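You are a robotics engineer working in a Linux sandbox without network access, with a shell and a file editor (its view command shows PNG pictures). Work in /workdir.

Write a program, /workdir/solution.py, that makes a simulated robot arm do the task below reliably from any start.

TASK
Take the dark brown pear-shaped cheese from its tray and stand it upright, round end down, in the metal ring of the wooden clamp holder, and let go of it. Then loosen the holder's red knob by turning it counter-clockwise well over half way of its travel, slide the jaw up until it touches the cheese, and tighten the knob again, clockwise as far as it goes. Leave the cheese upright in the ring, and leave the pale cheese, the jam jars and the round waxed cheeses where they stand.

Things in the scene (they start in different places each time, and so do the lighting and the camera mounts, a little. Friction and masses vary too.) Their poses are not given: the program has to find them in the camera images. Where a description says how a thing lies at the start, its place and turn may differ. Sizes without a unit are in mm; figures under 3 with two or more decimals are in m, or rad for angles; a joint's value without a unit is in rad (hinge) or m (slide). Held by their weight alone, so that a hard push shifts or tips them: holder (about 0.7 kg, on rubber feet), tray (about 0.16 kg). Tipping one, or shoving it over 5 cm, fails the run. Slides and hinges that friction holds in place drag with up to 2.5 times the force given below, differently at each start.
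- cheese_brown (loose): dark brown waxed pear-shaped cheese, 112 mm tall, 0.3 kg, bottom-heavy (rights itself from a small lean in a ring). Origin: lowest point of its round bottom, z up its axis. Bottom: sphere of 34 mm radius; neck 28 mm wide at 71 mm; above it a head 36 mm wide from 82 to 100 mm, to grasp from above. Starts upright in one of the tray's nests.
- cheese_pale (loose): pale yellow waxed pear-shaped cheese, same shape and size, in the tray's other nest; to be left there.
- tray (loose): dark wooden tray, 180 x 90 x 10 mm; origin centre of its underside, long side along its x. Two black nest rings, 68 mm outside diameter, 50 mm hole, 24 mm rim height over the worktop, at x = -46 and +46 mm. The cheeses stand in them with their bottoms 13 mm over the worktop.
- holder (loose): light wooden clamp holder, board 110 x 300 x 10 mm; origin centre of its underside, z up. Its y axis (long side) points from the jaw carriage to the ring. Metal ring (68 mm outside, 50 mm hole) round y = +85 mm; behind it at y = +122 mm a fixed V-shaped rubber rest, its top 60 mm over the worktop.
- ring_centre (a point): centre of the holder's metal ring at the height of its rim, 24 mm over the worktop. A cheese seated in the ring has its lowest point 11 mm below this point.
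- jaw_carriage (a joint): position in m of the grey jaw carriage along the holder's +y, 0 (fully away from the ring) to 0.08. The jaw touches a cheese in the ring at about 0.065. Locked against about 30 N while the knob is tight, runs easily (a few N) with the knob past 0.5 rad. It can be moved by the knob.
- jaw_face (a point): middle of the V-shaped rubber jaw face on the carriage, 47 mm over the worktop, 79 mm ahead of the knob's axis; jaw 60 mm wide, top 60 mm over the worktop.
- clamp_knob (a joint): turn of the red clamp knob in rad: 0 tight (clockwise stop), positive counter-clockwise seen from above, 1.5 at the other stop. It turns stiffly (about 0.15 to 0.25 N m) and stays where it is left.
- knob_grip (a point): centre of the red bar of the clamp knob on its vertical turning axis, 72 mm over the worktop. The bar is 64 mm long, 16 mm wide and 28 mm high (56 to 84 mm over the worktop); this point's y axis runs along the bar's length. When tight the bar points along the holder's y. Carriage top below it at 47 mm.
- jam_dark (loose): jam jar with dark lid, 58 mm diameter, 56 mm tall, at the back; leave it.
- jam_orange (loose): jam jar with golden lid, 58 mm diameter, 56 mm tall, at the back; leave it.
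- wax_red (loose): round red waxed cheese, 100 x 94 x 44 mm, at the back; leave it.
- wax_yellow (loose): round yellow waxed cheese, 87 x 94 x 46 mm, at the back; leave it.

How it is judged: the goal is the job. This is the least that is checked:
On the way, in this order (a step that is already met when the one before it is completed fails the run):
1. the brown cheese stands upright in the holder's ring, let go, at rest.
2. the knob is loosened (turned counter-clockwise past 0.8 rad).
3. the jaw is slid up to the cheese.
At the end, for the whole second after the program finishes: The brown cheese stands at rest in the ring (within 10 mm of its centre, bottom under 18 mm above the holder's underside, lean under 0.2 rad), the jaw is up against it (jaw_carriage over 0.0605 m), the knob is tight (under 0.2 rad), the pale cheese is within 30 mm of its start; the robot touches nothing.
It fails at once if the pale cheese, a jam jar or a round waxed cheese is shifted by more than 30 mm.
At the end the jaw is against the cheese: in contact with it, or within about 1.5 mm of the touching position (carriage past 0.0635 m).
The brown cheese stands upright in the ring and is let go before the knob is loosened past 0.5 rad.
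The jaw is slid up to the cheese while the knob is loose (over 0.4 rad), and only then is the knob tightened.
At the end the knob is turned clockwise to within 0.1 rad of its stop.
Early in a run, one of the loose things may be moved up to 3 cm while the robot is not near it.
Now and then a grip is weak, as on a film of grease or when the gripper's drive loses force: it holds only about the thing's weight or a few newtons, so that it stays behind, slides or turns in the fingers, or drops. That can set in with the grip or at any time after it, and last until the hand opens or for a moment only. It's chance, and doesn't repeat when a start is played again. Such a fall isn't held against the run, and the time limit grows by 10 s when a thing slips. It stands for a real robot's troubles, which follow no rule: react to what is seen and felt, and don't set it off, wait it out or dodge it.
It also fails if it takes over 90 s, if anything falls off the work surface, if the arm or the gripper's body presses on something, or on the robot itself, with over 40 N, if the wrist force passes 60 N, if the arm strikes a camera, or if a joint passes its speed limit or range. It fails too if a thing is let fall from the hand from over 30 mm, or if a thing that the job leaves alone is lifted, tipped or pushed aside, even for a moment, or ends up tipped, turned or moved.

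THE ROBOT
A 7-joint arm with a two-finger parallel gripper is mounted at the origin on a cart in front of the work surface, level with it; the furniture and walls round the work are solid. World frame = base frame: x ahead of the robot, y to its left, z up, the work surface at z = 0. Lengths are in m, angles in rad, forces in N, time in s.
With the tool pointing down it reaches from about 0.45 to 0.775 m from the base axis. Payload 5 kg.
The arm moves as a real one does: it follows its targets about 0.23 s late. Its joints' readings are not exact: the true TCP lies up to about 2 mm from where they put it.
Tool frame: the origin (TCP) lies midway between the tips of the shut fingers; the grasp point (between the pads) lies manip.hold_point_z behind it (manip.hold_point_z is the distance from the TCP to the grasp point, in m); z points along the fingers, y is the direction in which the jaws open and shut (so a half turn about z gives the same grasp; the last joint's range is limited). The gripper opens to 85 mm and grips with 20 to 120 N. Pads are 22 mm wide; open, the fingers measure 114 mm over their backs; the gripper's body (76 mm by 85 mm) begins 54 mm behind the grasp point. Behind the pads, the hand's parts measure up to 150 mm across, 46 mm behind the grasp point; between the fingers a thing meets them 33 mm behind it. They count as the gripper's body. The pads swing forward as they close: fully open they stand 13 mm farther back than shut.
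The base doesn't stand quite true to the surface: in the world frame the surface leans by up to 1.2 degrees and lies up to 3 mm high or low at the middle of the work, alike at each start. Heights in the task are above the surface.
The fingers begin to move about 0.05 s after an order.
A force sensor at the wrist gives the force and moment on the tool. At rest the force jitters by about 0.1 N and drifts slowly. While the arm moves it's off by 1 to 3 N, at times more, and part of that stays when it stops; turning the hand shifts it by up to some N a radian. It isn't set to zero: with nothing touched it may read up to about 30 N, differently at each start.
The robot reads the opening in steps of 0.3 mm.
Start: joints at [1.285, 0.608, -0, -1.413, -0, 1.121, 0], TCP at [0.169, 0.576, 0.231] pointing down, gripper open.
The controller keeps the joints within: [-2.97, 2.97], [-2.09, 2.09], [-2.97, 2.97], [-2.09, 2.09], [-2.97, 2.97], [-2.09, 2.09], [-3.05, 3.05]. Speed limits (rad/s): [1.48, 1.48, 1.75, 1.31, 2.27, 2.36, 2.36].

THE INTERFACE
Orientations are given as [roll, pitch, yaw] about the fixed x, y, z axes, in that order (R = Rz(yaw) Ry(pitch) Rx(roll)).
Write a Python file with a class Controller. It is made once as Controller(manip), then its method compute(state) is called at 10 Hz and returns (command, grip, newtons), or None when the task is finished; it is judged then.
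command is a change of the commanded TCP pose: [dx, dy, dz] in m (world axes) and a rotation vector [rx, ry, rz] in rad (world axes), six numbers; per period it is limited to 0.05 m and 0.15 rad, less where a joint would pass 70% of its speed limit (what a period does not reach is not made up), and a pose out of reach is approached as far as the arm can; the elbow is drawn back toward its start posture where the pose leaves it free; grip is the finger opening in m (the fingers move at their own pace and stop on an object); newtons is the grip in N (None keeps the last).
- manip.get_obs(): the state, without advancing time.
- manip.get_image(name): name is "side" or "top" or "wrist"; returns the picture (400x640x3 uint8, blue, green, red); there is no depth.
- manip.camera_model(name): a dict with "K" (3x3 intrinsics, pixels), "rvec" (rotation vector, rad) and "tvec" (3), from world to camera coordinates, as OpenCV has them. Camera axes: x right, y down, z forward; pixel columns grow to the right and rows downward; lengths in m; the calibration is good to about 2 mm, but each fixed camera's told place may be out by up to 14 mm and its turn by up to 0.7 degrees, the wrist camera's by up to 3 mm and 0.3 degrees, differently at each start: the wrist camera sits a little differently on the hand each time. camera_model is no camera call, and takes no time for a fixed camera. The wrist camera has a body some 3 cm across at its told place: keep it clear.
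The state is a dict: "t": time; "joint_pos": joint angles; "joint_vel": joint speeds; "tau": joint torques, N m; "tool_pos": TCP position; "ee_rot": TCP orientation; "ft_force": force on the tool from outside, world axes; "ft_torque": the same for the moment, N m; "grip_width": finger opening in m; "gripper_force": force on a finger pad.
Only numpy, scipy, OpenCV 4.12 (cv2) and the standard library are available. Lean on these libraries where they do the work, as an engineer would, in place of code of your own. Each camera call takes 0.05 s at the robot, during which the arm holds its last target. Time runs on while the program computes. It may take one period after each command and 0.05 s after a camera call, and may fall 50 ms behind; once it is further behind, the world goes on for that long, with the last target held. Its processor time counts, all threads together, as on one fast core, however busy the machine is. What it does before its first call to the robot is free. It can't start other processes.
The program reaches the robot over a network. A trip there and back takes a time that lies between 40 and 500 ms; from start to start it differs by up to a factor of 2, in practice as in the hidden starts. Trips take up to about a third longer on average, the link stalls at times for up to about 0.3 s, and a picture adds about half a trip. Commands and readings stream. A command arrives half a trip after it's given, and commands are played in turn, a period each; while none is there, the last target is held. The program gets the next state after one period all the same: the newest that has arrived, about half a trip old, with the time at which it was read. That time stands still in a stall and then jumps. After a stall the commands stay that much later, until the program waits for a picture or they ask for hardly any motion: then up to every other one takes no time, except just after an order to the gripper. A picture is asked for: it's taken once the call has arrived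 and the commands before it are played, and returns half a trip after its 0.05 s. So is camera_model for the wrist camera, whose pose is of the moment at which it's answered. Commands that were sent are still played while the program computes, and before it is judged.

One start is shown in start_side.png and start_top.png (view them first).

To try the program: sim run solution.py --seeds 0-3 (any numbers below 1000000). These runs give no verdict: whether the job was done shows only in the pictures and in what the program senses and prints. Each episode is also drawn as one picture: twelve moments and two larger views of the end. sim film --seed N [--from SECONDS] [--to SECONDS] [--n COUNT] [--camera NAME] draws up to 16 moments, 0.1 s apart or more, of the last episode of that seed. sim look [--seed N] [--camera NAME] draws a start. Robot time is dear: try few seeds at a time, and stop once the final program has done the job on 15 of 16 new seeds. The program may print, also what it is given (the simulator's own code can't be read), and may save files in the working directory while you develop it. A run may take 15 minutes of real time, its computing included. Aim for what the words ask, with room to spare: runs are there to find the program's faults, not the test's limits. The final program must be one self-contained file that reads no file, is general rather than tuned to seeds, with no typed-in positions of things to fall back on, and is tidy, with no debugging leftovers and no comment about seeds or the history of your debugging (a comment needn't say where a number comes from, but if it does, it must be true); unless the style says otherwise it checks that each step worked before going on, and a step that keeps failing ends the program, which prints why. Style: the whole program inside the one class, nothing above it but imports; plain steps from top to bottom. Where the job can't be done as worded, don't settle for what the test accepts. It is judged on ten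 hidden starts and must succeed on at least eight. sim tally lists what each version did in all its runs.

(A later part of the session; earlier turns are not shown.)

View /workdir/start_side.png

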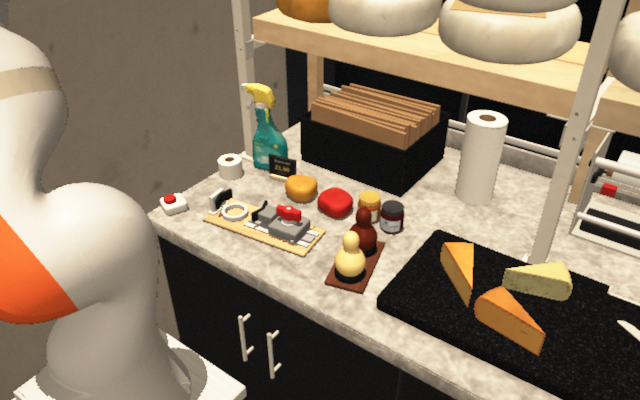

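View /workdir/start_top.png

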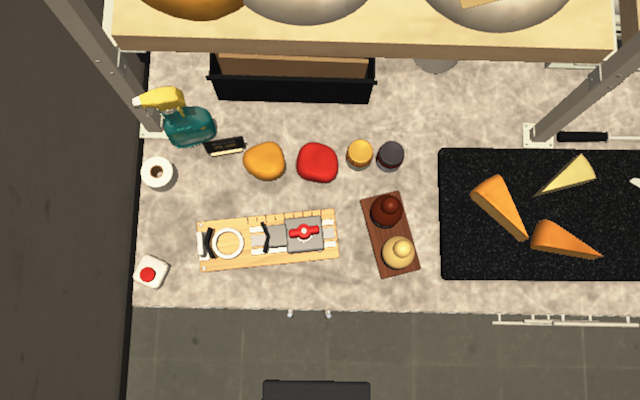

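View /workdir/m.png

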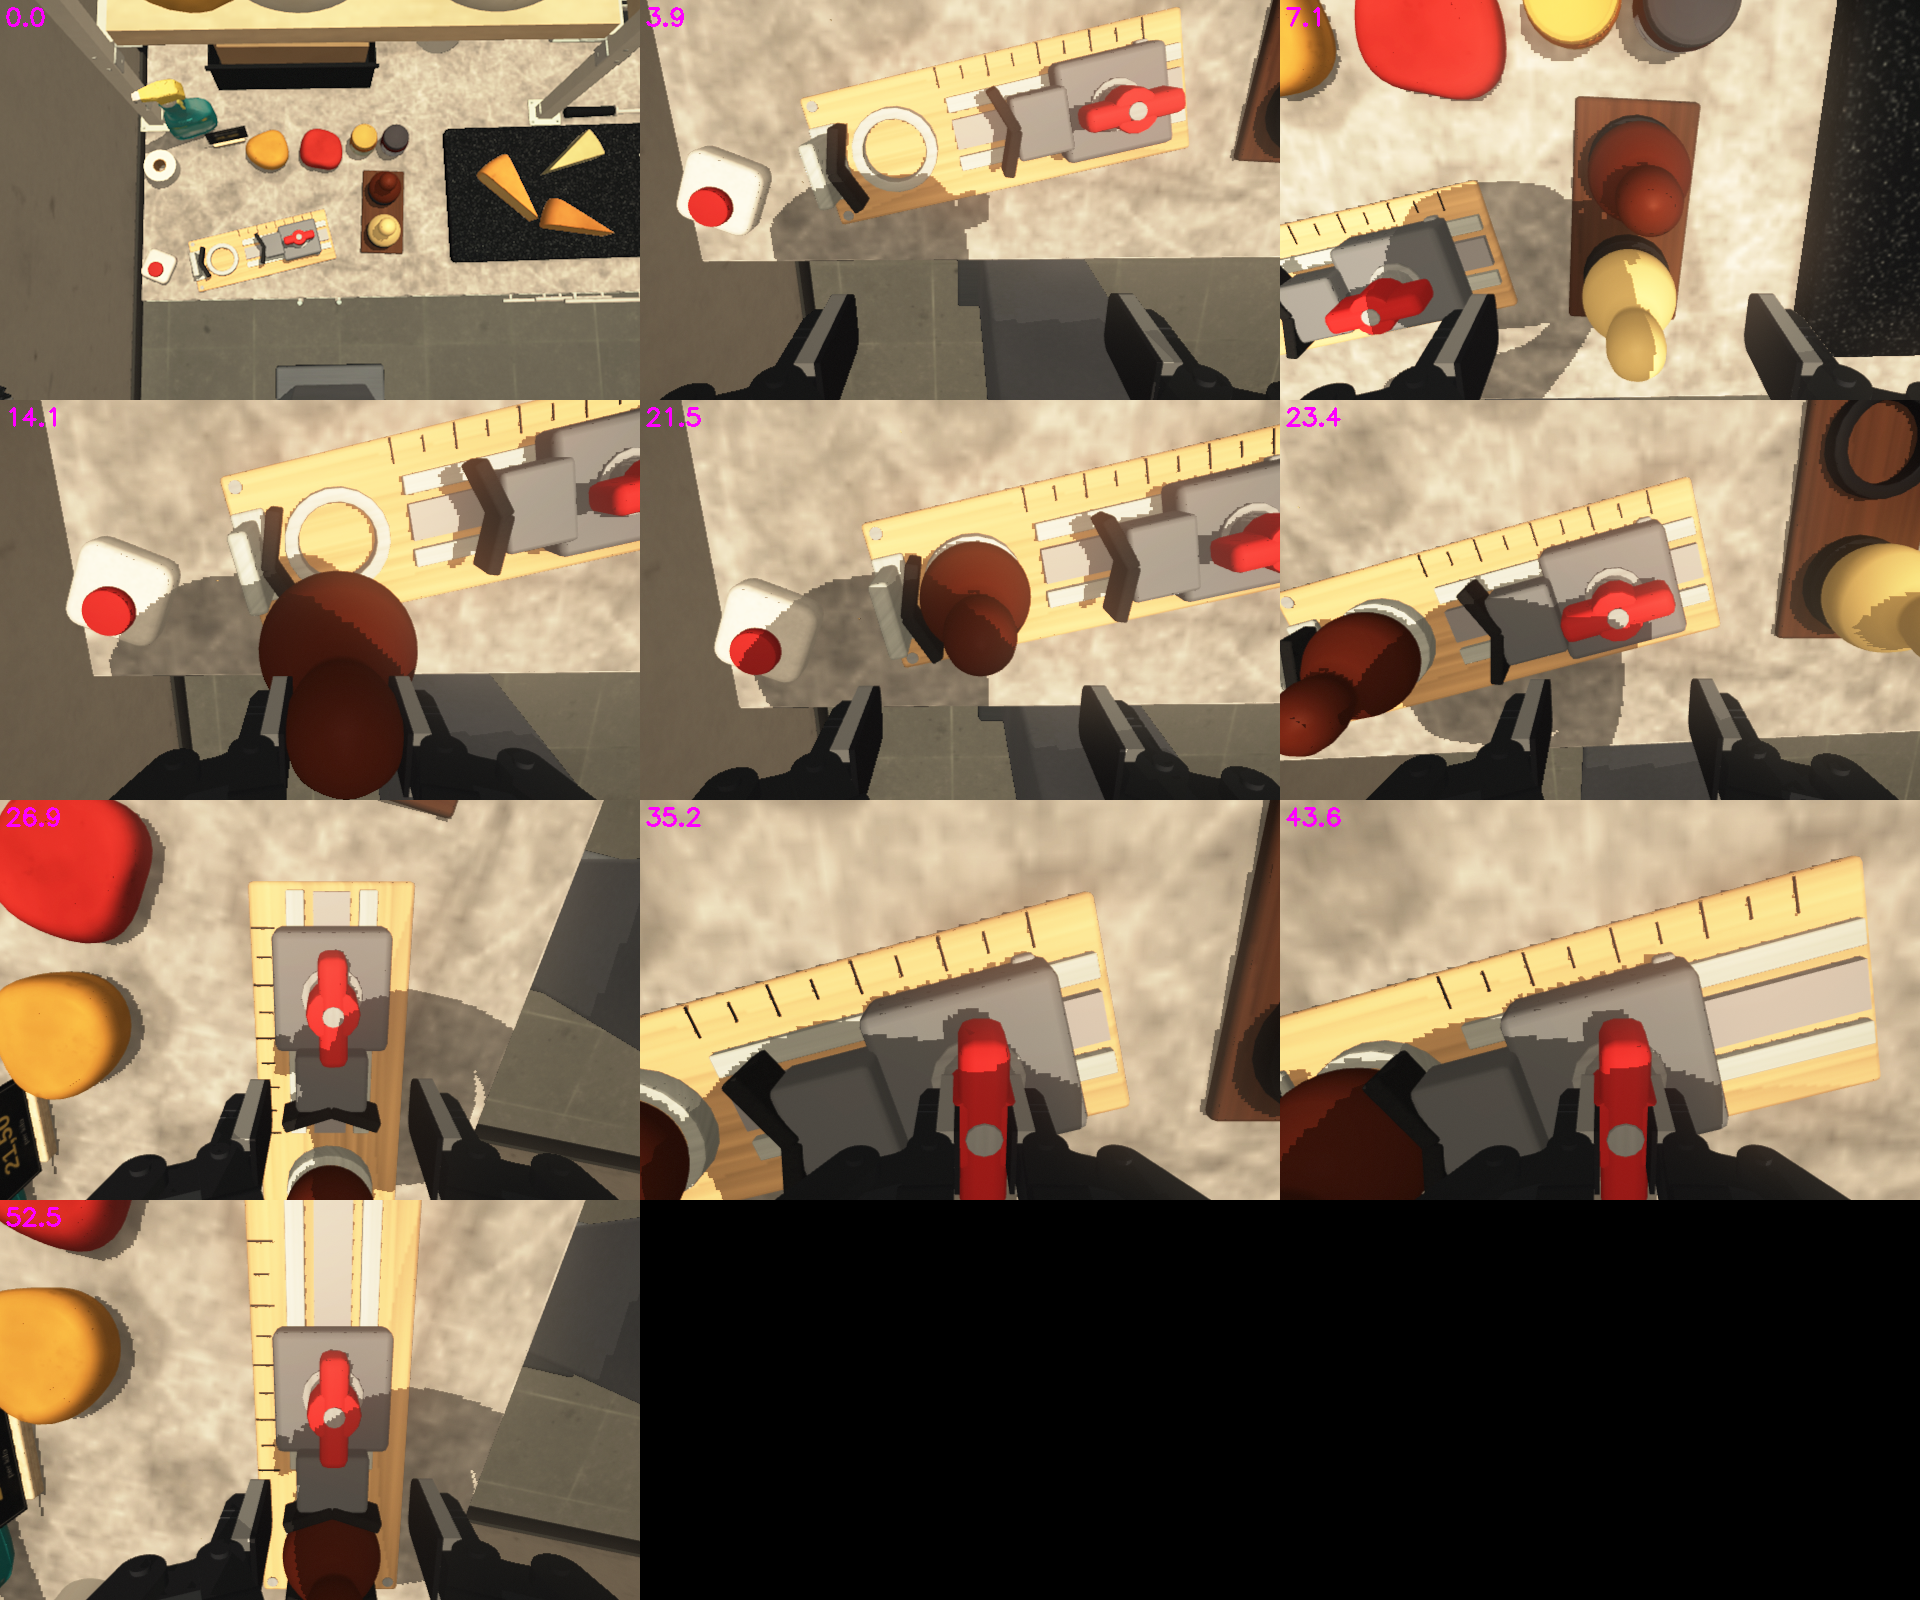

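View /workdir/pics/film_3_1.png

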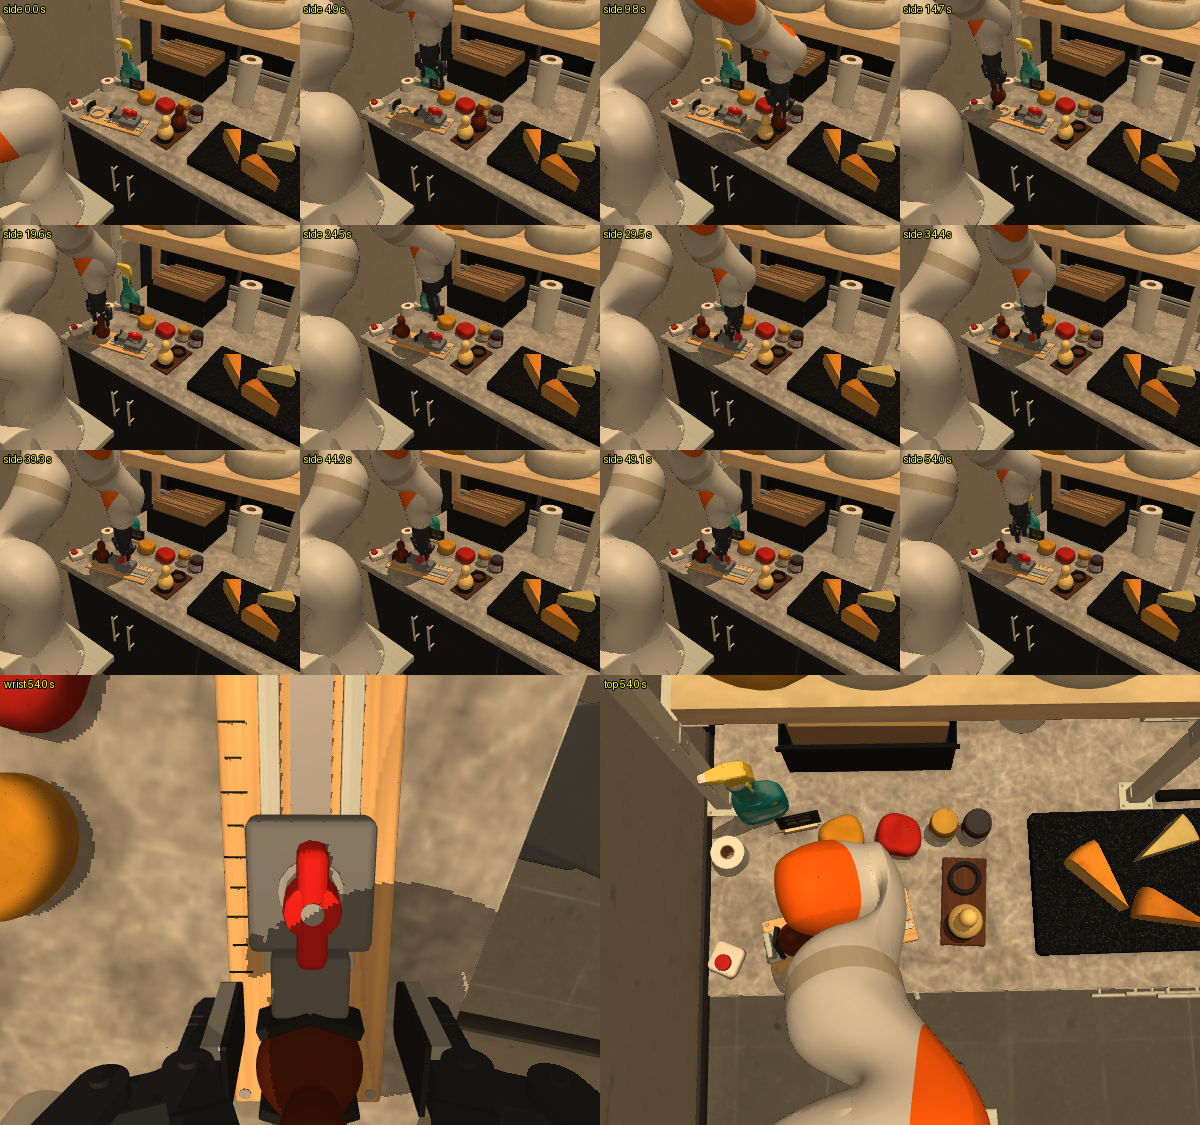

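```bash
cd /workdir; cat > solution.py <<'E'
import cv2
import numpy as np
from scipy.optimize import least_squares
from scipy.spatial.transform import Rotation


class Controller:
    """Stands the brown cheese in the holder's ring and clamps it there.

    The steps are generators that yield one command per period; job() lists them in order.
    self.pose is the commanded hand pose: x, y, z, yaw, and its tilt about world x and y.
    self.holder is the ring's x and y, the worktop's z, and the heading from knob to ring.
    """

    # The cheese as spheres on its axis: (height over its lowest point, radius).
    CHEESE = np.array([[0.034, 0.034], [0.071, 0.014], [0.087, 0.018], [0.094, 0.018]])
    BELLY_TO_GRASP = 0.054      # from the centre of the round bottom up to the grasp point
    SEATED = 0.047              # height of that centre when the cheese sits in the ring
    KNOB_TO_RING = 0.115        # distance between the two when the jaw touches the cheese
    LOOSE = 1.25                # knob angle at which the jaw is slid
    PRESS = 12.0                # downward force on the knob; keeps the holder on its feet
    TRIES = 4

    def __init__(self, manip):
        self.manip = manip
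        self.opening, self.newtons = 0.085, 40
        self.free_lift = None
        self.steps = self.job()

    def compute(self, state):
        self.state = state
        try:
            return next(self.steps, None)
        except RuntimeError as reason:
            print("Stopped:", reason)
            return None

    def note(self, *a): pass  #DEV

    # ------------------------------------------------------------------ the job

    def job(self):
        self.pose = np.r_[self.state["tool_pos"], self.state["ee_rot"][2], 0, 0]
        self.read_camera_mount()
        cheese_xy = self.locate_from_above()
        yield from self.survey_holder()
        view = yield from self.stand_cheese_in_ring(cheese_xy)
        yield from self.clamp_cheese(view)
        print("Done: the cheese is clamped upright in the ring.")

    def locate_from_above(self):
        """Rough places of the holder and the brown cheese, from the top camera."""
        for _ in range(self.TRIES):
            view = self.make_view(self.manip.get_image("top"), *self.camera("top"))
            knob, cheese = self.find_knob(view, 0), self.cheese_patch(view, 0)
            if knob is None or cheese is None:
                continue
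            # The ring lies beyond the black jaw.
            reach = np.outer([1, -1], np.linspace(0.065, 0.095, 16))
            points = knob[:3] + [0, 0, 0.06] + reach[..., None] * self.along(knob[3])
            heading = knob[3] + np.pi * self.sample(view, view["val"], points).min(axis=1).argmin()
            self.holder = np.r_[knob[:3] + 0.17 * self.along(heading), heading]
            return cheese["centre"][:2]
        raise RuntimeError("the top camera does not show the knob and the brown cheese")

    def survey_holder(self):
        """Measure the holder with the wrist camera; return the view."""
        for _ in range(self.TRIES):
            middle = self.holder[:3] - 0.075 * self.along(self.holder[3])
            yield from self.move(middle + [0, 0, 0.22], 0, speed=0.33)
            view = yield from self.look()
            knob = self.find_knob(view, self.holder[2])
            if knob is not None:
                axis = self.along(self.holder[3])
                ahead = np.clip((self.holder[:3] - knob[:3]) @ axis, self.KNOB_TO_RING, 0.18)
                self.holder[:3] = knob[:3] + ahead * axis
                if self.track_holder(view, 0.032, 0.01):
                    return view
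        raise RuntimeError("the wrist camera does not show the holder")

    # ------------------------------------------------------------------ cheese into the ring

    def stand_cheese_in_ring(self, place):
        """Fetch the cheese from near `place`; return a view that shows it standing in the ring."""
        for _ in range(self.TRIES + 1):
            belly, axis = yield from self.watch_cheese(place)
            if not self.stands_in_ring(belly, axis):
                if not (yield from self.pick_cheese(belly, axis)):
                    print("The grip on the cheese did not hold; gripping again.")
                    place = belly[:2]
                    yield from self.let_go(0.07)
                    continue
                if not (yield from self.carry_cheese()) or not (yield from self.seat_cheese()):
                    print("The cheese slipped out of the hand; looking for it.")
                    place = self.last_held[:2]
                    yield from self.let_go(0.07)
                    continue
                yield from self.let_go(0.07)
            view = yield from self.survey_holder()
            cheese = self.find_cheese(view)
            if cheese is not None and self.stands_in_ring(*cheese):
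                return view
            print("The cheese does not stand upright in the ring; trying again.")
            place = self.holder[:2]
        raise RuntimeError("could not stand the cheese in the ring")

    def stands_in_ring(self, belly, axis):
        off = belly - self.holder[:3] - [0, 0, self.SEATED]
        self.note('stands?', off, axis)  #DEV
        return np.linalg.norm(off[:2]) < 0.007 and abs(off[2]) < 0.01 and axis[2] > np.cos(0.13)

    def watch_cheese(self, place):
        """Centre the hand over the cheese and measure it until it is seen twice in one place."""
        height, last = 0.20, None
        for _ in range(10):
            yield from self.move([*place, self.holder[2] + height], 0, speed=0.3)
            cheese = self.find_cheese((yield from self.look()))
            self.note('watch', cheese)  #DEV
            if cheese is None:
                height, last = 0.30, None
                continue
            head = cheese[0] + self.BELLY_TO_GRASP * cheese[1]
            if last is not None and np.linalg.norm((head - last)[:2]) < 0.003:
                return cheese
            height, last, place = 0.16, head, cheese[0][:2]
        raise RuntimeError("cannot see the brown cheese at rest")

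    def pick_cheese(self, belly, axis):
        """Grip the head, lift it a little and feel whether the cheese came along."""
        lean = np.arccos(axis[2])
        tilt = np.array([-axis[1], axis[0]]) / max(np.sin(lean), 1e-6) * np.clip(lean - 0.05, 0, 0.6)
        up = Rotation.from_rotvec([*tilt, 0]).apply([0, 0, 1])
        tips = belly + self.BELLY_TO_GRASP * axis - self.manip.hold_point_z * up
        self.opening = 0.07
        yield from self.move(tips + 0.055 * up, 0, tilt)
        yield from self.move(tips, speed=0.1)
        yield from self.settle()
        empty = self.state["ft_force"][2]
        yield from self.close_hand(40)
        if not self.holds_cheese():
            return False
        yield from self.move(tips + [0, 0, 0.008], speed=0.04)
        yield from self.settle()
        self.note('lifted', empty - self.state["ft_force"][2], self.state["grip_width"], self.state["gripper_force"])  #DEV
        if self.holds_cheese() and self.state["gripper_force"] > 15 and empty - self.state["ft_force"][2] > 1.2:
            self.in_hand = self.hand_turn(self.pose).inv().apply(belly - tips)
            return True
        yield from self.move(tips + [0, 0, 0.002], speed=0.04)
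        yield from self.settle()
        return False

    def holds_cheese(self):
        held = 0.024 < self.state["grip_width"] < 0.045
        if held:
            self.last_held = self.state["tool_pos"]
        return held

    def carry_cheese(self):
        """Carry it to just above the ring, passing the knob on the side away from the table's edge."""
        axis = self.along(self.holder[3])
        side = np.cross(axis, [0, 0, 1])
        beside_knob = self.holder[:3] - 0.16 * axis + 0.035 * np.sign(side[0]) * side
        hang = 0.034 + self.in_hand[2]
        high = self.holder[2] + 0.097 + hang
        route = [[*self.pose[:2], high, 0, 0, 0], [*beside_knob[:2], high, 0, 0, 0],
                 [*(self.holder[:3] - 0.004 * axis)[:2], high - 0.02, 0, 0, 0]]
        if (self.pose[:3] - beside_knob) @ axis > 0:
            del route[1]
        if not (yield from self.follow(route[:1], 0.14, self.holds_cheese)):
            return False
        return (yield from self.follow(route[1:], 0.2, self.holds_cheese))

    def seat_cheese(self):
        """Measure the ring and the cheese in the hand once more, then lower it until it rests."""
        view = yield from self.look()
        if not self.holds_cheese():
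            return False
        self.track_holder(view, 0.036, 0.001)
        hang = self.hand_turn(self.pose).apply(self.in_hand)
        cheese = self.find_cheese(view, self.pose[:3] + hang)
        self.note('in hand', hang, cheese and (cheese[0] - self.pose[:3], cheese[1]))  #DEV
        if cheese is not None:
            hang = cheese[0] - self.pose[:3]
        seat = self.holder[:3] + [0, 0, self.SEATED] - hang
        clear_of_rest = seat - 0.004 * self.along(self.holder[3])
        for goal, speed in (([*clear_of_rest[:2], self.pose[2]], 0.1),
                            (clear_of_rest + [0, 0, 0.01], 0.08), (seat + [0, 0, 0.003], 0.03)):
            if not (yield from self.move(goal, speed=speed, check=self.holds_cheese)):
                return False
        yield from self.settle()
        hanging = self.state["ft_force"][2]
        touched = yield from self.creep([0, 0, -0.003, 0], 3, lambda: self.state["ft_force"][2] - hanging > 1.5)
        self.note('seated', touched, self.pose[:3] - seat, self.state["ft_force"][2] - hanging)  #DEV
        return True

    def let_go(self, opening):
        """Open the hand and draw it back upward, clear of the cheeses."""
        self.opening, self.free_lift = opening, None
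        yield from self.wait(lambda: self.state["grip_width"] > opening - 0.005, 2.5)
        yield from self.move([*self.pose[:2], max(self.pose[2], self.holder[2] + 0.15)])

    # ------------------------------------------------------------------ the clamp

    def clamp_cheese(self, view):
        """Loosen, slide, tighten; after a slip, look again and go on from where things stand."""
        knob, angle, gap = yield from self.aim_at_knob(view)
        jaw_is_up = False
        for _ in range(self.TRIES):
            going = yield from self.grip_knob(knob, angle)
            if going and not (jaw_is_up and gap < 0.002):
                going = jaw_is_up = (yield from self.loosen_knob()) and (yield from self.slide_jaw())
            going = going and (yield from self.tighten_knob())
            yield from self.let_go(0.045)
            view = yield from self.survey_holder()
            knob, angle, gap = self.read_knob(view)
            cheese = self.find_cheese(view)
            if cheese is None or not self.stands_in_ring(*cheese):
                raise RuntimeError("the cheese no longer stands upright in the ring")
            if jaw_is_up and gap < 0.002 and angle < (0.07 if going else 0.02):
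                return
            print(f"Not clamped yet (knob {angle:.2f} rad, gap {gap * 1000:.1f} mm); gripping again.")
        raise RuntimeError("could not clamp the cheese")

    def aim_at_knob(self, first_view):
        """See the knob again with the hand turned, which reveals the camera's offset on the hand."""
        first, angle, _ = self.read_knob(first_view)
        first_turn = self.hand_turn(self.pose).as_matrix()
        self.opening = 0.045
        yield from self.move(first + [0, 0, 0.16], self.yaw_for(angle))
        view = yield from self.look()
        second = self.read_knob(view)[0]
        turn = self.hand_turn(self.pose).as_matrix()
        offset = np.r_[np.linalg.lstsq((first_turn - turn)[:2, :2], (first - second)[:2], rcond=0.1)[0], 0]
        self.note('offset', offset)  #DEV
        if 1.0 < abs(self.pose[3]) and np.linalg.norm(offset) < 0.008:
            self.mount_eye = self.mount_eye - offset
            view["eye"] = view["eye"] - turn @ offset
            self.holder[:3] -= first_turn @ offset
        return self.read_knob(view)

    def read_knob(self, view):
        """The knob's place on the worktop, its angle, and the gap left between jaw and cheese."""
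        knob = self.find_knob(view, self.holder[2])
        if knob is None:
            raise RuntimeError("the wrist camera does not show the knob")
        angle = (knob[3] - self.holder[3] + 0.8) % np.pi - 0.8
        self.note('knob', knob, angle, self.gap(knob[:3]))  #DEV
        return knob[:3], angle, self.gap(knob[:3])

    def gap(self, knob):
        return (self.holder[:3] - knob) @ self.along(self.holder[3]) - self.KNOB_TO_RING

    def yaw_for(self, angle):
        """Hand yaw that lays the pads along the bar when the knob is at this angle."""
        return self.holder[3] % np.pi - np.pi + angle

    def grip_knob(self, knob, angle):
        yield from self.move(knob + [0, 0, 0.15], self.yaw_for(angle))
        yield from self.move(knob + [0, 0, 0.058], speed=0.12)
        yield from self.settle()
        free_lift = self.state["ft_force"][2]
        yield from self.close_hand(70)
        self.free_lift, self.grip_height = free_lift, self.pose[2]
        return self.holds_knob()

    def holds_knob(self):
        return 0.012 < self.state["grip_width"] < 0.018

    def loosen_knob(self):
        if not (yield from self.move(self.pose[:3], self.yaw_for(self.LOOSE), check=self.holds_knob, turn_speed=0.6)):
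            return False
        self.track_holder((yield from self.look()), 0.008, 0.0002)
        self.note('loose', self.pose[3] - self.yaw_for(0))  #DEV
        return self.holds_knob() and self.pose[3] > self.yaw_for(1.0)

    def slide_jaw(self):
        """Slide most of the way, then creep on until the cheese pushes back."""
        axis = self.along(self.holder[3])
        way = max(self.gap(self.pose[:3]) - 0.004, 0)
        if not (yield from self.move(self.pose[:3] + way * axis, speed=0.025, check=self.holds_knob)):
            return False
        yield from self.settle()
        drag = self.state["ft_force"] @ axis
        touched = yield from self.creep([*(0.0025 * axis), 0], 4,
                                        lambda: drag - self.state["ft_force"] @ axis > 3 or not self.holds_knob())
        self.track_holder((yield from self.look()), 0.008, 0.0002)
        self.note('slid', touched, self.gap(self.state["tool_pos"]), drag - self.state["ft_force"] @ axis)  #DEV
        gap = self.gap(self.state["tool_pos"])
        return self.holds_knob() and gap < (0.002 if touched else -0.001)

    def tighten_knob(self):
        """Turn back to the stop, the last bit slowly until the torque rises."""
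        if not (yield from self.move(self.pose[:3], self.yaw_for(0.015), check=self.holds_knob, turn_speed=0.6)):
            return False
        yield from self.settle()
        drag = self.state["ft_torque"][2]
        stopped = yield from self.creep([0, 0, 0, -0.025], 4, lambda: self.state["ft_torque"][2] - drag > 0.2)
        self.note('tight', stopped, self.pose[3] - self.yaw_for(0), self.state["ft_torque"][2] - drag)  #DEV
        return stopped and self.holds_knob()

    # ------------------------------------------------------------------ motion

    def along(self, heading):
        return np.array([np.cos(heading), np.sin(heading), 0])

    def hand_turn(self, pose):
        return Rotation.from_rotvec([pose[4], pose[5], 0]) * Rotation.from_euler("xyz", [np.pi, 0, pose[3]])

    def order(self, pose):
        """The command that leads to `pose`. On the knob, the height follows the force instead."""
        pose = np.array(pose, float)
        if self.free_lift is not None:
            excess = self.state["ft_force"][2] - self.free_lift - self.PRESS
            pose[2] = np.clip(self.pose[2] + 1.6e-6 * excess, self.grip_height - 0.002, self.grip_height + 0.003)
        turn = self.hand_turn(pose) * self.hand_turn(self.pose).inv()
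        command = np.r_[pose[:3] - self.pose[:3], turn.as_rotvec()]
        self.pose = pose
        return command, self.opening, self.newtons

    def follow(self, route, speed, check=None, turn_speed=0.9):
        """Run smoothly through the poses at this mean speed; False as soon as `check` fails."""
        route = np.vstack([self.pose, route])
        legs = np.diff(route, axis=0)
        times = np.maximum(np.linalg.norm(legs[:, :3], axis=1) / speed, np.linalg.norm(legs[:, 3:], axis=1) / turn_speed)
        times = np.r_[0, np.cumsum(times)]
        count = int(10 * times[-1]) + (3 if times[-1] > 0.03 else 1)
        for i in range(1, count + 1):
            if check and not check():
                return False
            t = times[-1] * (1 - np.cos(np.pi * i / count)) / 2
            yield self.order([np.interp(t, times, column) for column in route.T])
        return True

    def move(self, place, yaw=None, tilt=(0, 0), speed=0.2, **options):
        """Straight move; without a yaw the hand keeps its orientation."""
        turn = self.pose[3:] if yaw is None else [yaw, *tilt]
        return (yield from self.follow([[*place, *turn]], speed, **options))

    def creep(self, velocity, seconds, felt):
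        """Move slowly (x, y, z, yaw per second) until something is felt; pause while the link stalls."""
        stamp = None
        for _ in range(int(10 * seconds)):
            while self.state["t"] == stamp:
                yield self.order(self.pose)
            stamp = self.state["t"]
            if felt():
                return True
            yield self.order(self.pose + 0.1 * np.r_[velocity, 0, 0])
        return (yield from self.wait(felt, 1))

    def wait(self, done, seconds):
        for _ in range(int(10 * seconds)):
            yield self.order(self.pose)
            if done():
                return True
        return False

    def at_rest(self):
        slack = 0.0007 if self.free_lift is None else 0.0025
        turn = Rotation.from_euler("xyz", self.state["ee_rot"]) * self.hand_turn(self.pose).inv()
        return (np.linalg.norm(self.state["tool_pos"] - self.pose[:3]) < slack and turn.magnitude() < 0.005
                and np.abs(self.state["joint_vel"]).max() < 0.015)

    def settle(self):
        yield from self.wait(self.at_rest, 2)

    def close_hand(self, newtons):
        self.opening, self.newtons = 0.0, newtons
        yield from self.wait(lambda: self.state["gripper_force"] > 8 or self.state["grip_width"] < 0.005, 2.5)
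        yield from self.wait(lambda: False, 0.2)

    # ------------------------------------------------------------------ cameras

    def camera(self, name):
        """Intrinsics, rotation from camera to world, and the camera's place."""
        model = self.manip.camera_model(name)
        rot = cv2.Rodrigues(np.array(model["rvec"], float))[0].T
        return np.array(model["K"]), rot, -rot @ np.ravel(model["tvec"])

    def read_camera_mount(self):
        self.wrist_K, rot, eye = self.camera("wrist")
        hand = self.hand_turn(self.pose).as_matrix()
        self.mount_rot, self.mount_eye = hand.T @ rot, hand.T @ (eye - self.pose[:3])

    def look(self):
        """A wrist picture, taken with the arm at rest."""
        for _ in range(3):
            yield from self.wait(self.at_rest, 0.6)
            image = self.manip.get_image("wrist")
            self.state = self.manip.get_obs()
            if self.at_rest():
                break
            self.note('retake')  #DEV
        hand = Rotation.from_euler("xyz", self.state["ee_rot"]).as_matrix()
        return self.make_view(image, self.wrist_K, hand @ self.mount_rot, self.state["tool_pos"] + hand @ self.mount_eye)

    def make_view(self, image, K, rot, eye):
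        """A picture's colour layers together with its camera. Hue and saturation ignore shadows."""
        haze = np.percentile(image[::4, ::4].min(axis=2), 1) - 10
        bgr = cv2.GaussianBlur(np.maximum(image - np.float32(haze), 1), (0, 0), 0.6)
        hue, sat, val = cv2.split(cv2.cvtColor(bgr, cv2.COLOR_BGR2HSV))
        hue = (hue + 180) % 360 - 180
        red = (hue > -15) & (hue < 6.5) & (sat > 0.55) & (val > 45)
        brown = (hue > 7) & (hue < 17) & (sat > 0.55) & (val > 22)
        red, brown = (cv2.morphologyEx(np.uint8(m), cv2.MORPH_OPEN, np.ones((3, 3))) for m in (red, brown))
        wood = np.minimum(sat, 0.6) * (val > 45)
        wood[cv2.dilate(red | brown, np.ones((5, 5))) > 0] = np.nan
        return dict(K=K, rot=rot, eye=eye, val=val, red=red, brown=brown, wood=wood)

    def project(self, view, points):
        p = (points - view["eye"]) @ view["rot"] @ view["K"].T
        return p[..., :2] / p[..., 2:]

    def rays(self, view, pixels):
        d = np.c_[pixels, np.ones(len(pixels))] @ np.linalg.inv(view["K"]).T @ view["rot"].T
        return d / np.linalg.norm(d, axis=1, keepdims=True)

    def at_height(self, view, pixels, z):
        d = self.rays(view, pixels)
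        return view["eye"] + d * ((z - view["eye"][2]) / d[:, 2])[:, None]

    def sample(self, view, layer, points):
        """Values of a layer at an n x m grid of world points; NaN outside the picture."""
        pixels = np.float32(self.project(view, points))
        return cv2.remap(np.float32(layer), pixels, None, cv2.INTER_LINEAR, borderValue=np.nan)

    # ------------------------------------------------------------------ finding things

    def patches(self, view, colour, z):
        """Outline, centre, length, width and direction of each patch of a colour, taken at height z."""
        found = []
        for outline in cv2.findContours(view[colour], cv2.RETR_EXTERNAL, cv2.CHAIN_APPROX_NONE)[0]:
            m = cv2.moments(np.float32(self.at_height(view, outline[:, 0], z)[:, :2] * 1000))
            if m["m00"] < 200:
                continue
            spread, axes = np.linalg.eigh(np.array([[m["mu20"], m["mu11"]], [m["mu11"], m["mu02"]]]) / m["m00"])
            width, length = 0.004 * np.sqrt(np.abs(spread))
            found.append(dict(outline=outline[:, 0], length=length, width=width,
                              centre=np.array([m["m10"] / m["m00"] / 1000, m["m01"] / m["m00"] / 1000, z]),
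                              yaw=np.arctan2(axes[1, 1], axes[0, 1])))
        return found

    def cheese_patch(self, view, z):
        fitting = [p for p in self.patches(view, "brown", z + 0.05) if 0.04 < p["width"] < 0.11]
        return max(fitting, key=lambda p: p["width"], default=None)

    def find_cheese(self, view, guess=None):
        """Centre of the brown cheese's round bottom and its axis, fitted to its outline; or None."""
        patch = self.cheese_patch(view, self.holder[2] if guess is None else guess[2] - 0.04)
        if patch is None:
            return None
        rays = self.rays(view, patch["outline"][::3])
        heights, radii = self.CHEESE.T

        def axis_of(p):
            return Rotation.from_rotvec([p[3], p[4], 0]).apply([0, 0, 1])

        def misses(p):
            centres = p[:3] + np.outer(heights - heights[0], axis_of(p)) - view["eye"]
            gaps = np.linalg.norm(np.cross(rays[:, None], centres), axis=2) - radii
            return (gaps.min(axis=1) + 0.0003) / 0.0005

        def fit_from(start):
            for loss in ("soft_l1", "cauchy"):
                fit = least_squares(misses, start, loss=loss, x_scale=[1, 1, 1, 20, 20], max_nfev=25)
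                start = fit.x
            return fit

        belly = patch["centre"] if guess is None else guess
        fit = fit_from(np.r_[belly, 0, 0])
        if np.median(np.abs(fit.fun)) > 1 or axis_of(fit.x)[2] < 0.95:
            leaning = [fit_from(np.r_[belly, self.along(a)[:2]]) for a in np.arange(4) * np.pi / 2]
            fit = min([fit] + leaning, key=lambda f: f.cost)
        self.note('  cheesefit', np.percentile(np.abs(fit.fun), [50, 80]))  #DEV
        return (fit.x[:3], axis_of(fit.x)) if np.median(np.abs(fit.fun)) < 2 else None

    def find_knob(self, view, z):
        """The knob's x and y, the worktop's z and the bar's direction; or None."""
        bars = [p for p in self.patches(view, "red", z + 0.072)
                if 0.05 < p["length"] < 0.11 and 0.015 < p["width"] < 0.65 * p["length"]]
        for bar in sorted(bars, key=lambda p: abs(p["length"] - 0.07)):
            pose, matched = self.fit_walls(view, view["red"], self.knob_walls(), np.r_[bar["centre"][:2], z, bar["yaw"]], 0.0001)
            self.note('  knobfit', matched.sum())  #DEV
            if matched.sum() >= 25:
                return pose
        return None

    def track_holder(self, view, reach, height_sigma):
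        """Search within `reach` of self.holder and update it; False if its outline is not found."""
        walls = self.holder_walls()
        grid = np.arange(-reach, reach + 1e-6, 0.004)
        shifts = np.array([(x, y, 0) for x in grid for y in grid])
        layer = cv2.GaussianBlur(view["wood"], (0, 0), 1.2)
        best, pose = -np.inf, None
        for turn in 4 * grid[::2]:
            points, normals = self.place_walls(view, walls, self.holder + [0, 0, 0, turn])
            inside, outside = (self.sample(view, layer, points + shifts[:, None] + d * normals) for d in (-0.004, 0.004))
            score = np.clip(np.nan_to_num(inside - outside) * walls[:, 6], -0.12, 0.12).sum(axis=1)
            if score.max() > best:
                best, pose = score.max(), self.holder + np.r_[shifts[score.argmax()], turn]
        pose, matched = self.fit_walls(view, view["wood"], walls, pose, height_sigma)
        lengthwise, crosswise = np.sum(walls[matched, 2:4] ** 2, axis=0)
        self.note('  holderfit', pose, (pose - self.holder) * 1000, round(lengthwise), round(crosswise))  #DEV
        if lengthwise < 5 or crosswise < 14:
            return False
        self.holder = pose
        return True

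    def holder_walls(self):
        """Board and ring as rows (x, y, normal x, normal y, z low, z high, contrast); x toward the ring."""
        rows = []
        for s in (-1, 1):
            rows += [(x, s * 0.055, 0, s, 0.001, 0.010, 1) for x in np.linspace(-0.225, 0.055, 30)]
            rows += [(-0.085 + s * 0.15, y, s, 0, 0.001, 0.010, 1) for y in np.linspace(-0.05, 0.05, 20)]
        for c, s, _ in map(self.along, np.arange(32) * np.pi / 16):
            rows += [(0.034 * c, 0.034 * s, c, s, 0.010, 0.024, -1), (0.025 * c, 0.025 * s, -c, -s, 0.010, 0.024, -1)]
        return np.array(rows)

    def knob_walls(self):
        """The bar and the grey cap on its axis, in rows like the holder's."""
        rows = []
        for s in (-1, 1):
            rows += [(t * x, s * 0.008, 0, s, 0.063, 0.081, 1) for t in (-1, 1) for x in np.linspace(0.02, 0.027, 6)]
            rows += [(s * 0.032, y, s, 0, 0.063, 0.081, 1) for y in (-0.002, 0, 0.002)]
        for c, s, _ in map(self.along, np.arange(16) * np.pi / 8):
            rows.append((0.006 * c, 0.006 * s, c, s, 0.085, 0.086, -1))
        return np.array(rows)

    def place_walls(self, view, walls, pose):
        """World points and normals of the wall edges that stand out against the background."""
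        turn = Rotation.from_euler("z", pose[3])
        points = turn.apply(walls[:, :3] * [1, 1, 0]) + pose[:3]
        normals = turn.apply(walls[:, 2:5] * [1, 1, 0])
        facing = np.sum((view["eye"] - points) * normals, axis=1) > 0
        points[:, 2] += np.where(facing, walls[:, 4], walls[:, 5])
        return points, normals

    def fit_walls(self, view, layer, walls, pose, height_sigma):
        """Refine a pose (x, y, z, heading) on the layer's edges; also tell which rows match."""
        height = pose[2]
        for reach in (0.006, 0.003, 0.002):
            points, normals = self.place_walls(view, walls, pose)
            steps = np.arange(-reach - 0.001, reach + 0.0011, 0.0002)
            profile = self.sample(view, layer, points[:, None] + steps[:, None] * normals[:, None])
            drop = np.nan_to_num(profile[:, :-10] - profile[:, 10:]) * walls[:, 6:]
            seen = drop.max(axis=1) > 0.05
            if seen.sum() < 12:
                return pose, np.zeros(len(walls), bool)
            weight = np.maximum(drop - 0.7 * drop.max(axis=1, keepdims=True), 0) + 1e-9
            pixels = self.project(view, points + (weight @ steps[5:-5] / weight.sum(axis=1))[:, None] * normals)

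            def misses(p):
                edge, normal = self.place_walls(view, walls, p)
                return np.sum((self.at_height(view, pixels, edge[:, 2]) - edge) * normal, axis=1) / 0.0005

            pose = least_squares(lambda p: np.r_[misses(p)[seen], (p[2] - height) / height_sigma], pose,
                                 loss="soft_l1", x_scale=[1, 1, 1, 10], max_nfev=12).x
        return pose, seen & (np.abs(misses(pose)) < 3)
E
cp solution.py src.py
cat > v3.py <<'E'
import pickle,cv2,numpy as np,sys
from src import *
np.set_printoptions(precision=4,suppress=True,linewidth=200)
L,V,N=pickle.load(open('d/53261256.pkl','rb'))
c=Controller(None); c.note=print; out=[]
for i,(t,a) in enumerate(V):
    print('==',i,t); v=c.make_view(*a); o=a[0].copy(); o[v['brown']>0]=(150,60,0); o[v['red']>0]=(150,0,200); out.append(o)
    c.holder=np.array([.481,.2284,-.0033,1.7984]); c.track_holder(v,*((.008,.0002) if i>6 else (.036,.001)))
    print(c.find_cheese(v, np.array([.451,.2284,.12]) if i==3 else None)); print(c.find_knob(v,-.003))
for i in (3,5,7):
    a=(cv2.imread(f'pics/look_{i}.png'),*V[0][1][1:]); v=c.make_view(*a); o=a[0].copy(); o[v['brown']>0]=(150,60,0); o[v['red']>0]=(150,0,200); out.append(o)
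    print(c.find_knob(v,0),c.cheese_patch(v,0)['width'])
del out[5]
cv2.imwrite('m.png',np.vstack([np.hstack(out[i:i+3]) for i in (0,3,6,9)]))
E
python3 v3.py
```

View /workdir/m.png

```text
== 0 0.0
  holderfit [ 0.4523  0.2535 -0.0022  1.7923] [-28.706   25.0843   1.1084  -6.1386] 57 92
  cheesefit [0.9591 1.9636]
(array([ 0.6042, -0.0963, -0.0105]), array([0., 0., 1.]))
  knobfit 45
[ 0.489   0.0883 -0.003   1.8138]
== 1 3.9167
  holderfit [ 0.4809  0.2285 -0.003   1.7993] [-0.097   0.0676  0.2729  0.8532] 53 86
None
  knobfit 42
[ 0.5192  0.0634 -0.003   1.8197]
== 2 7.1083
  holderfit [ 0.4793  0.2304 -0.0037  1.799 ] [-1.7054  2.0366 -0.4018  0.6286] 20 25
  cheesefit [0.3365 0.5825]
(array([ 0.6018, -0.1072,  0.0407]), array([-0.006 , -0.0176,  0.9998]))
  knobfit 45
[ 0.5186  0.0647 -0.003   1.8212]
== 3 14.0833
  holderfit [ 0.4817  0.2272 -0.0024  1.8007] [ 0.7153 -1.1614  0.9191  2.25  ] 34 57
  cheesefit [0.6167 2.3792]
(array([0.4529, 0.2303, 0.1246]), array([ 0.0084, -0.0055,  0.9999]))
None
== 4 21.525
  holderfit [ 0.4807  0.2277 -0.004   1.8006] [-0.2912 -0.714  -0.7232  2.2317] 9 53
  cheesefit [0.5173 1.1931]
(array([0.4775, 0.2267, 0.0393]), array([-0.0136, -0.018 ,  0.9997]))
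None
== 5 23.4
  holderfit [ 0.481   0.2287 -0.0016  1.8012] [0.0313 0.3227 1.6645 2.7858] 27 60
  cheesefit [0.5401 2.2005]
(array([0.4806, 0.2294, 0.0452]), array([-0.6936,  0.7122,  0.1082]))
  knobfit 46
[ 0.5195  0.0635 -0.003   1.8161]
== 6 26.875
  holderfit [0.4846 0.2279 0.0004 1.7954] [ 3.6385 -0.5422  3.74   -3.0257] 26 49
None
  knobfit 46
[ 0.522   0.063  -0.003   1.8207]
== 7 35.25
  holderfit [ 0.4814  0.2289 -0.0003  1.7986] [0.3833 0.4603 2.9968 0.2454] 28 28
None
  knobfit 43
[ 0.5202  0.0632 -0.003   3.1047]
== 8 43.625
  holderfit [ 0.4804  0.2302 -0.0032  1.802 ] [-0.6229  1.8208  0.067   3.6483] 22 42
  cheesefit [ 4.341  11.8311]
None
  knobfit 43
[ 0.5074  0.1185 -0.003   3.108 ]
== 9 52.4917
  holderfit [ 0.4856  0.221  -0.0033  1.798 ] [ 4.5587 -7.3837  0.0104 -0.4321] 4 54
  cheesefit [2.7893 9.3181]
None
  knobfit 46
[ 0.5093  0.1181 -0.003   1.7999]
  knobfit 37
[ 0.4689  0.061  -0.      1.4188] 0.0628265016455197
  knobfit 44
[ 0.4355  0.0743 -0.      1.6196] 0.06436704619311913
  knobfit 29
[ 0.5267  0.0714 -0.      1.5503] 0.05941581225492565
```

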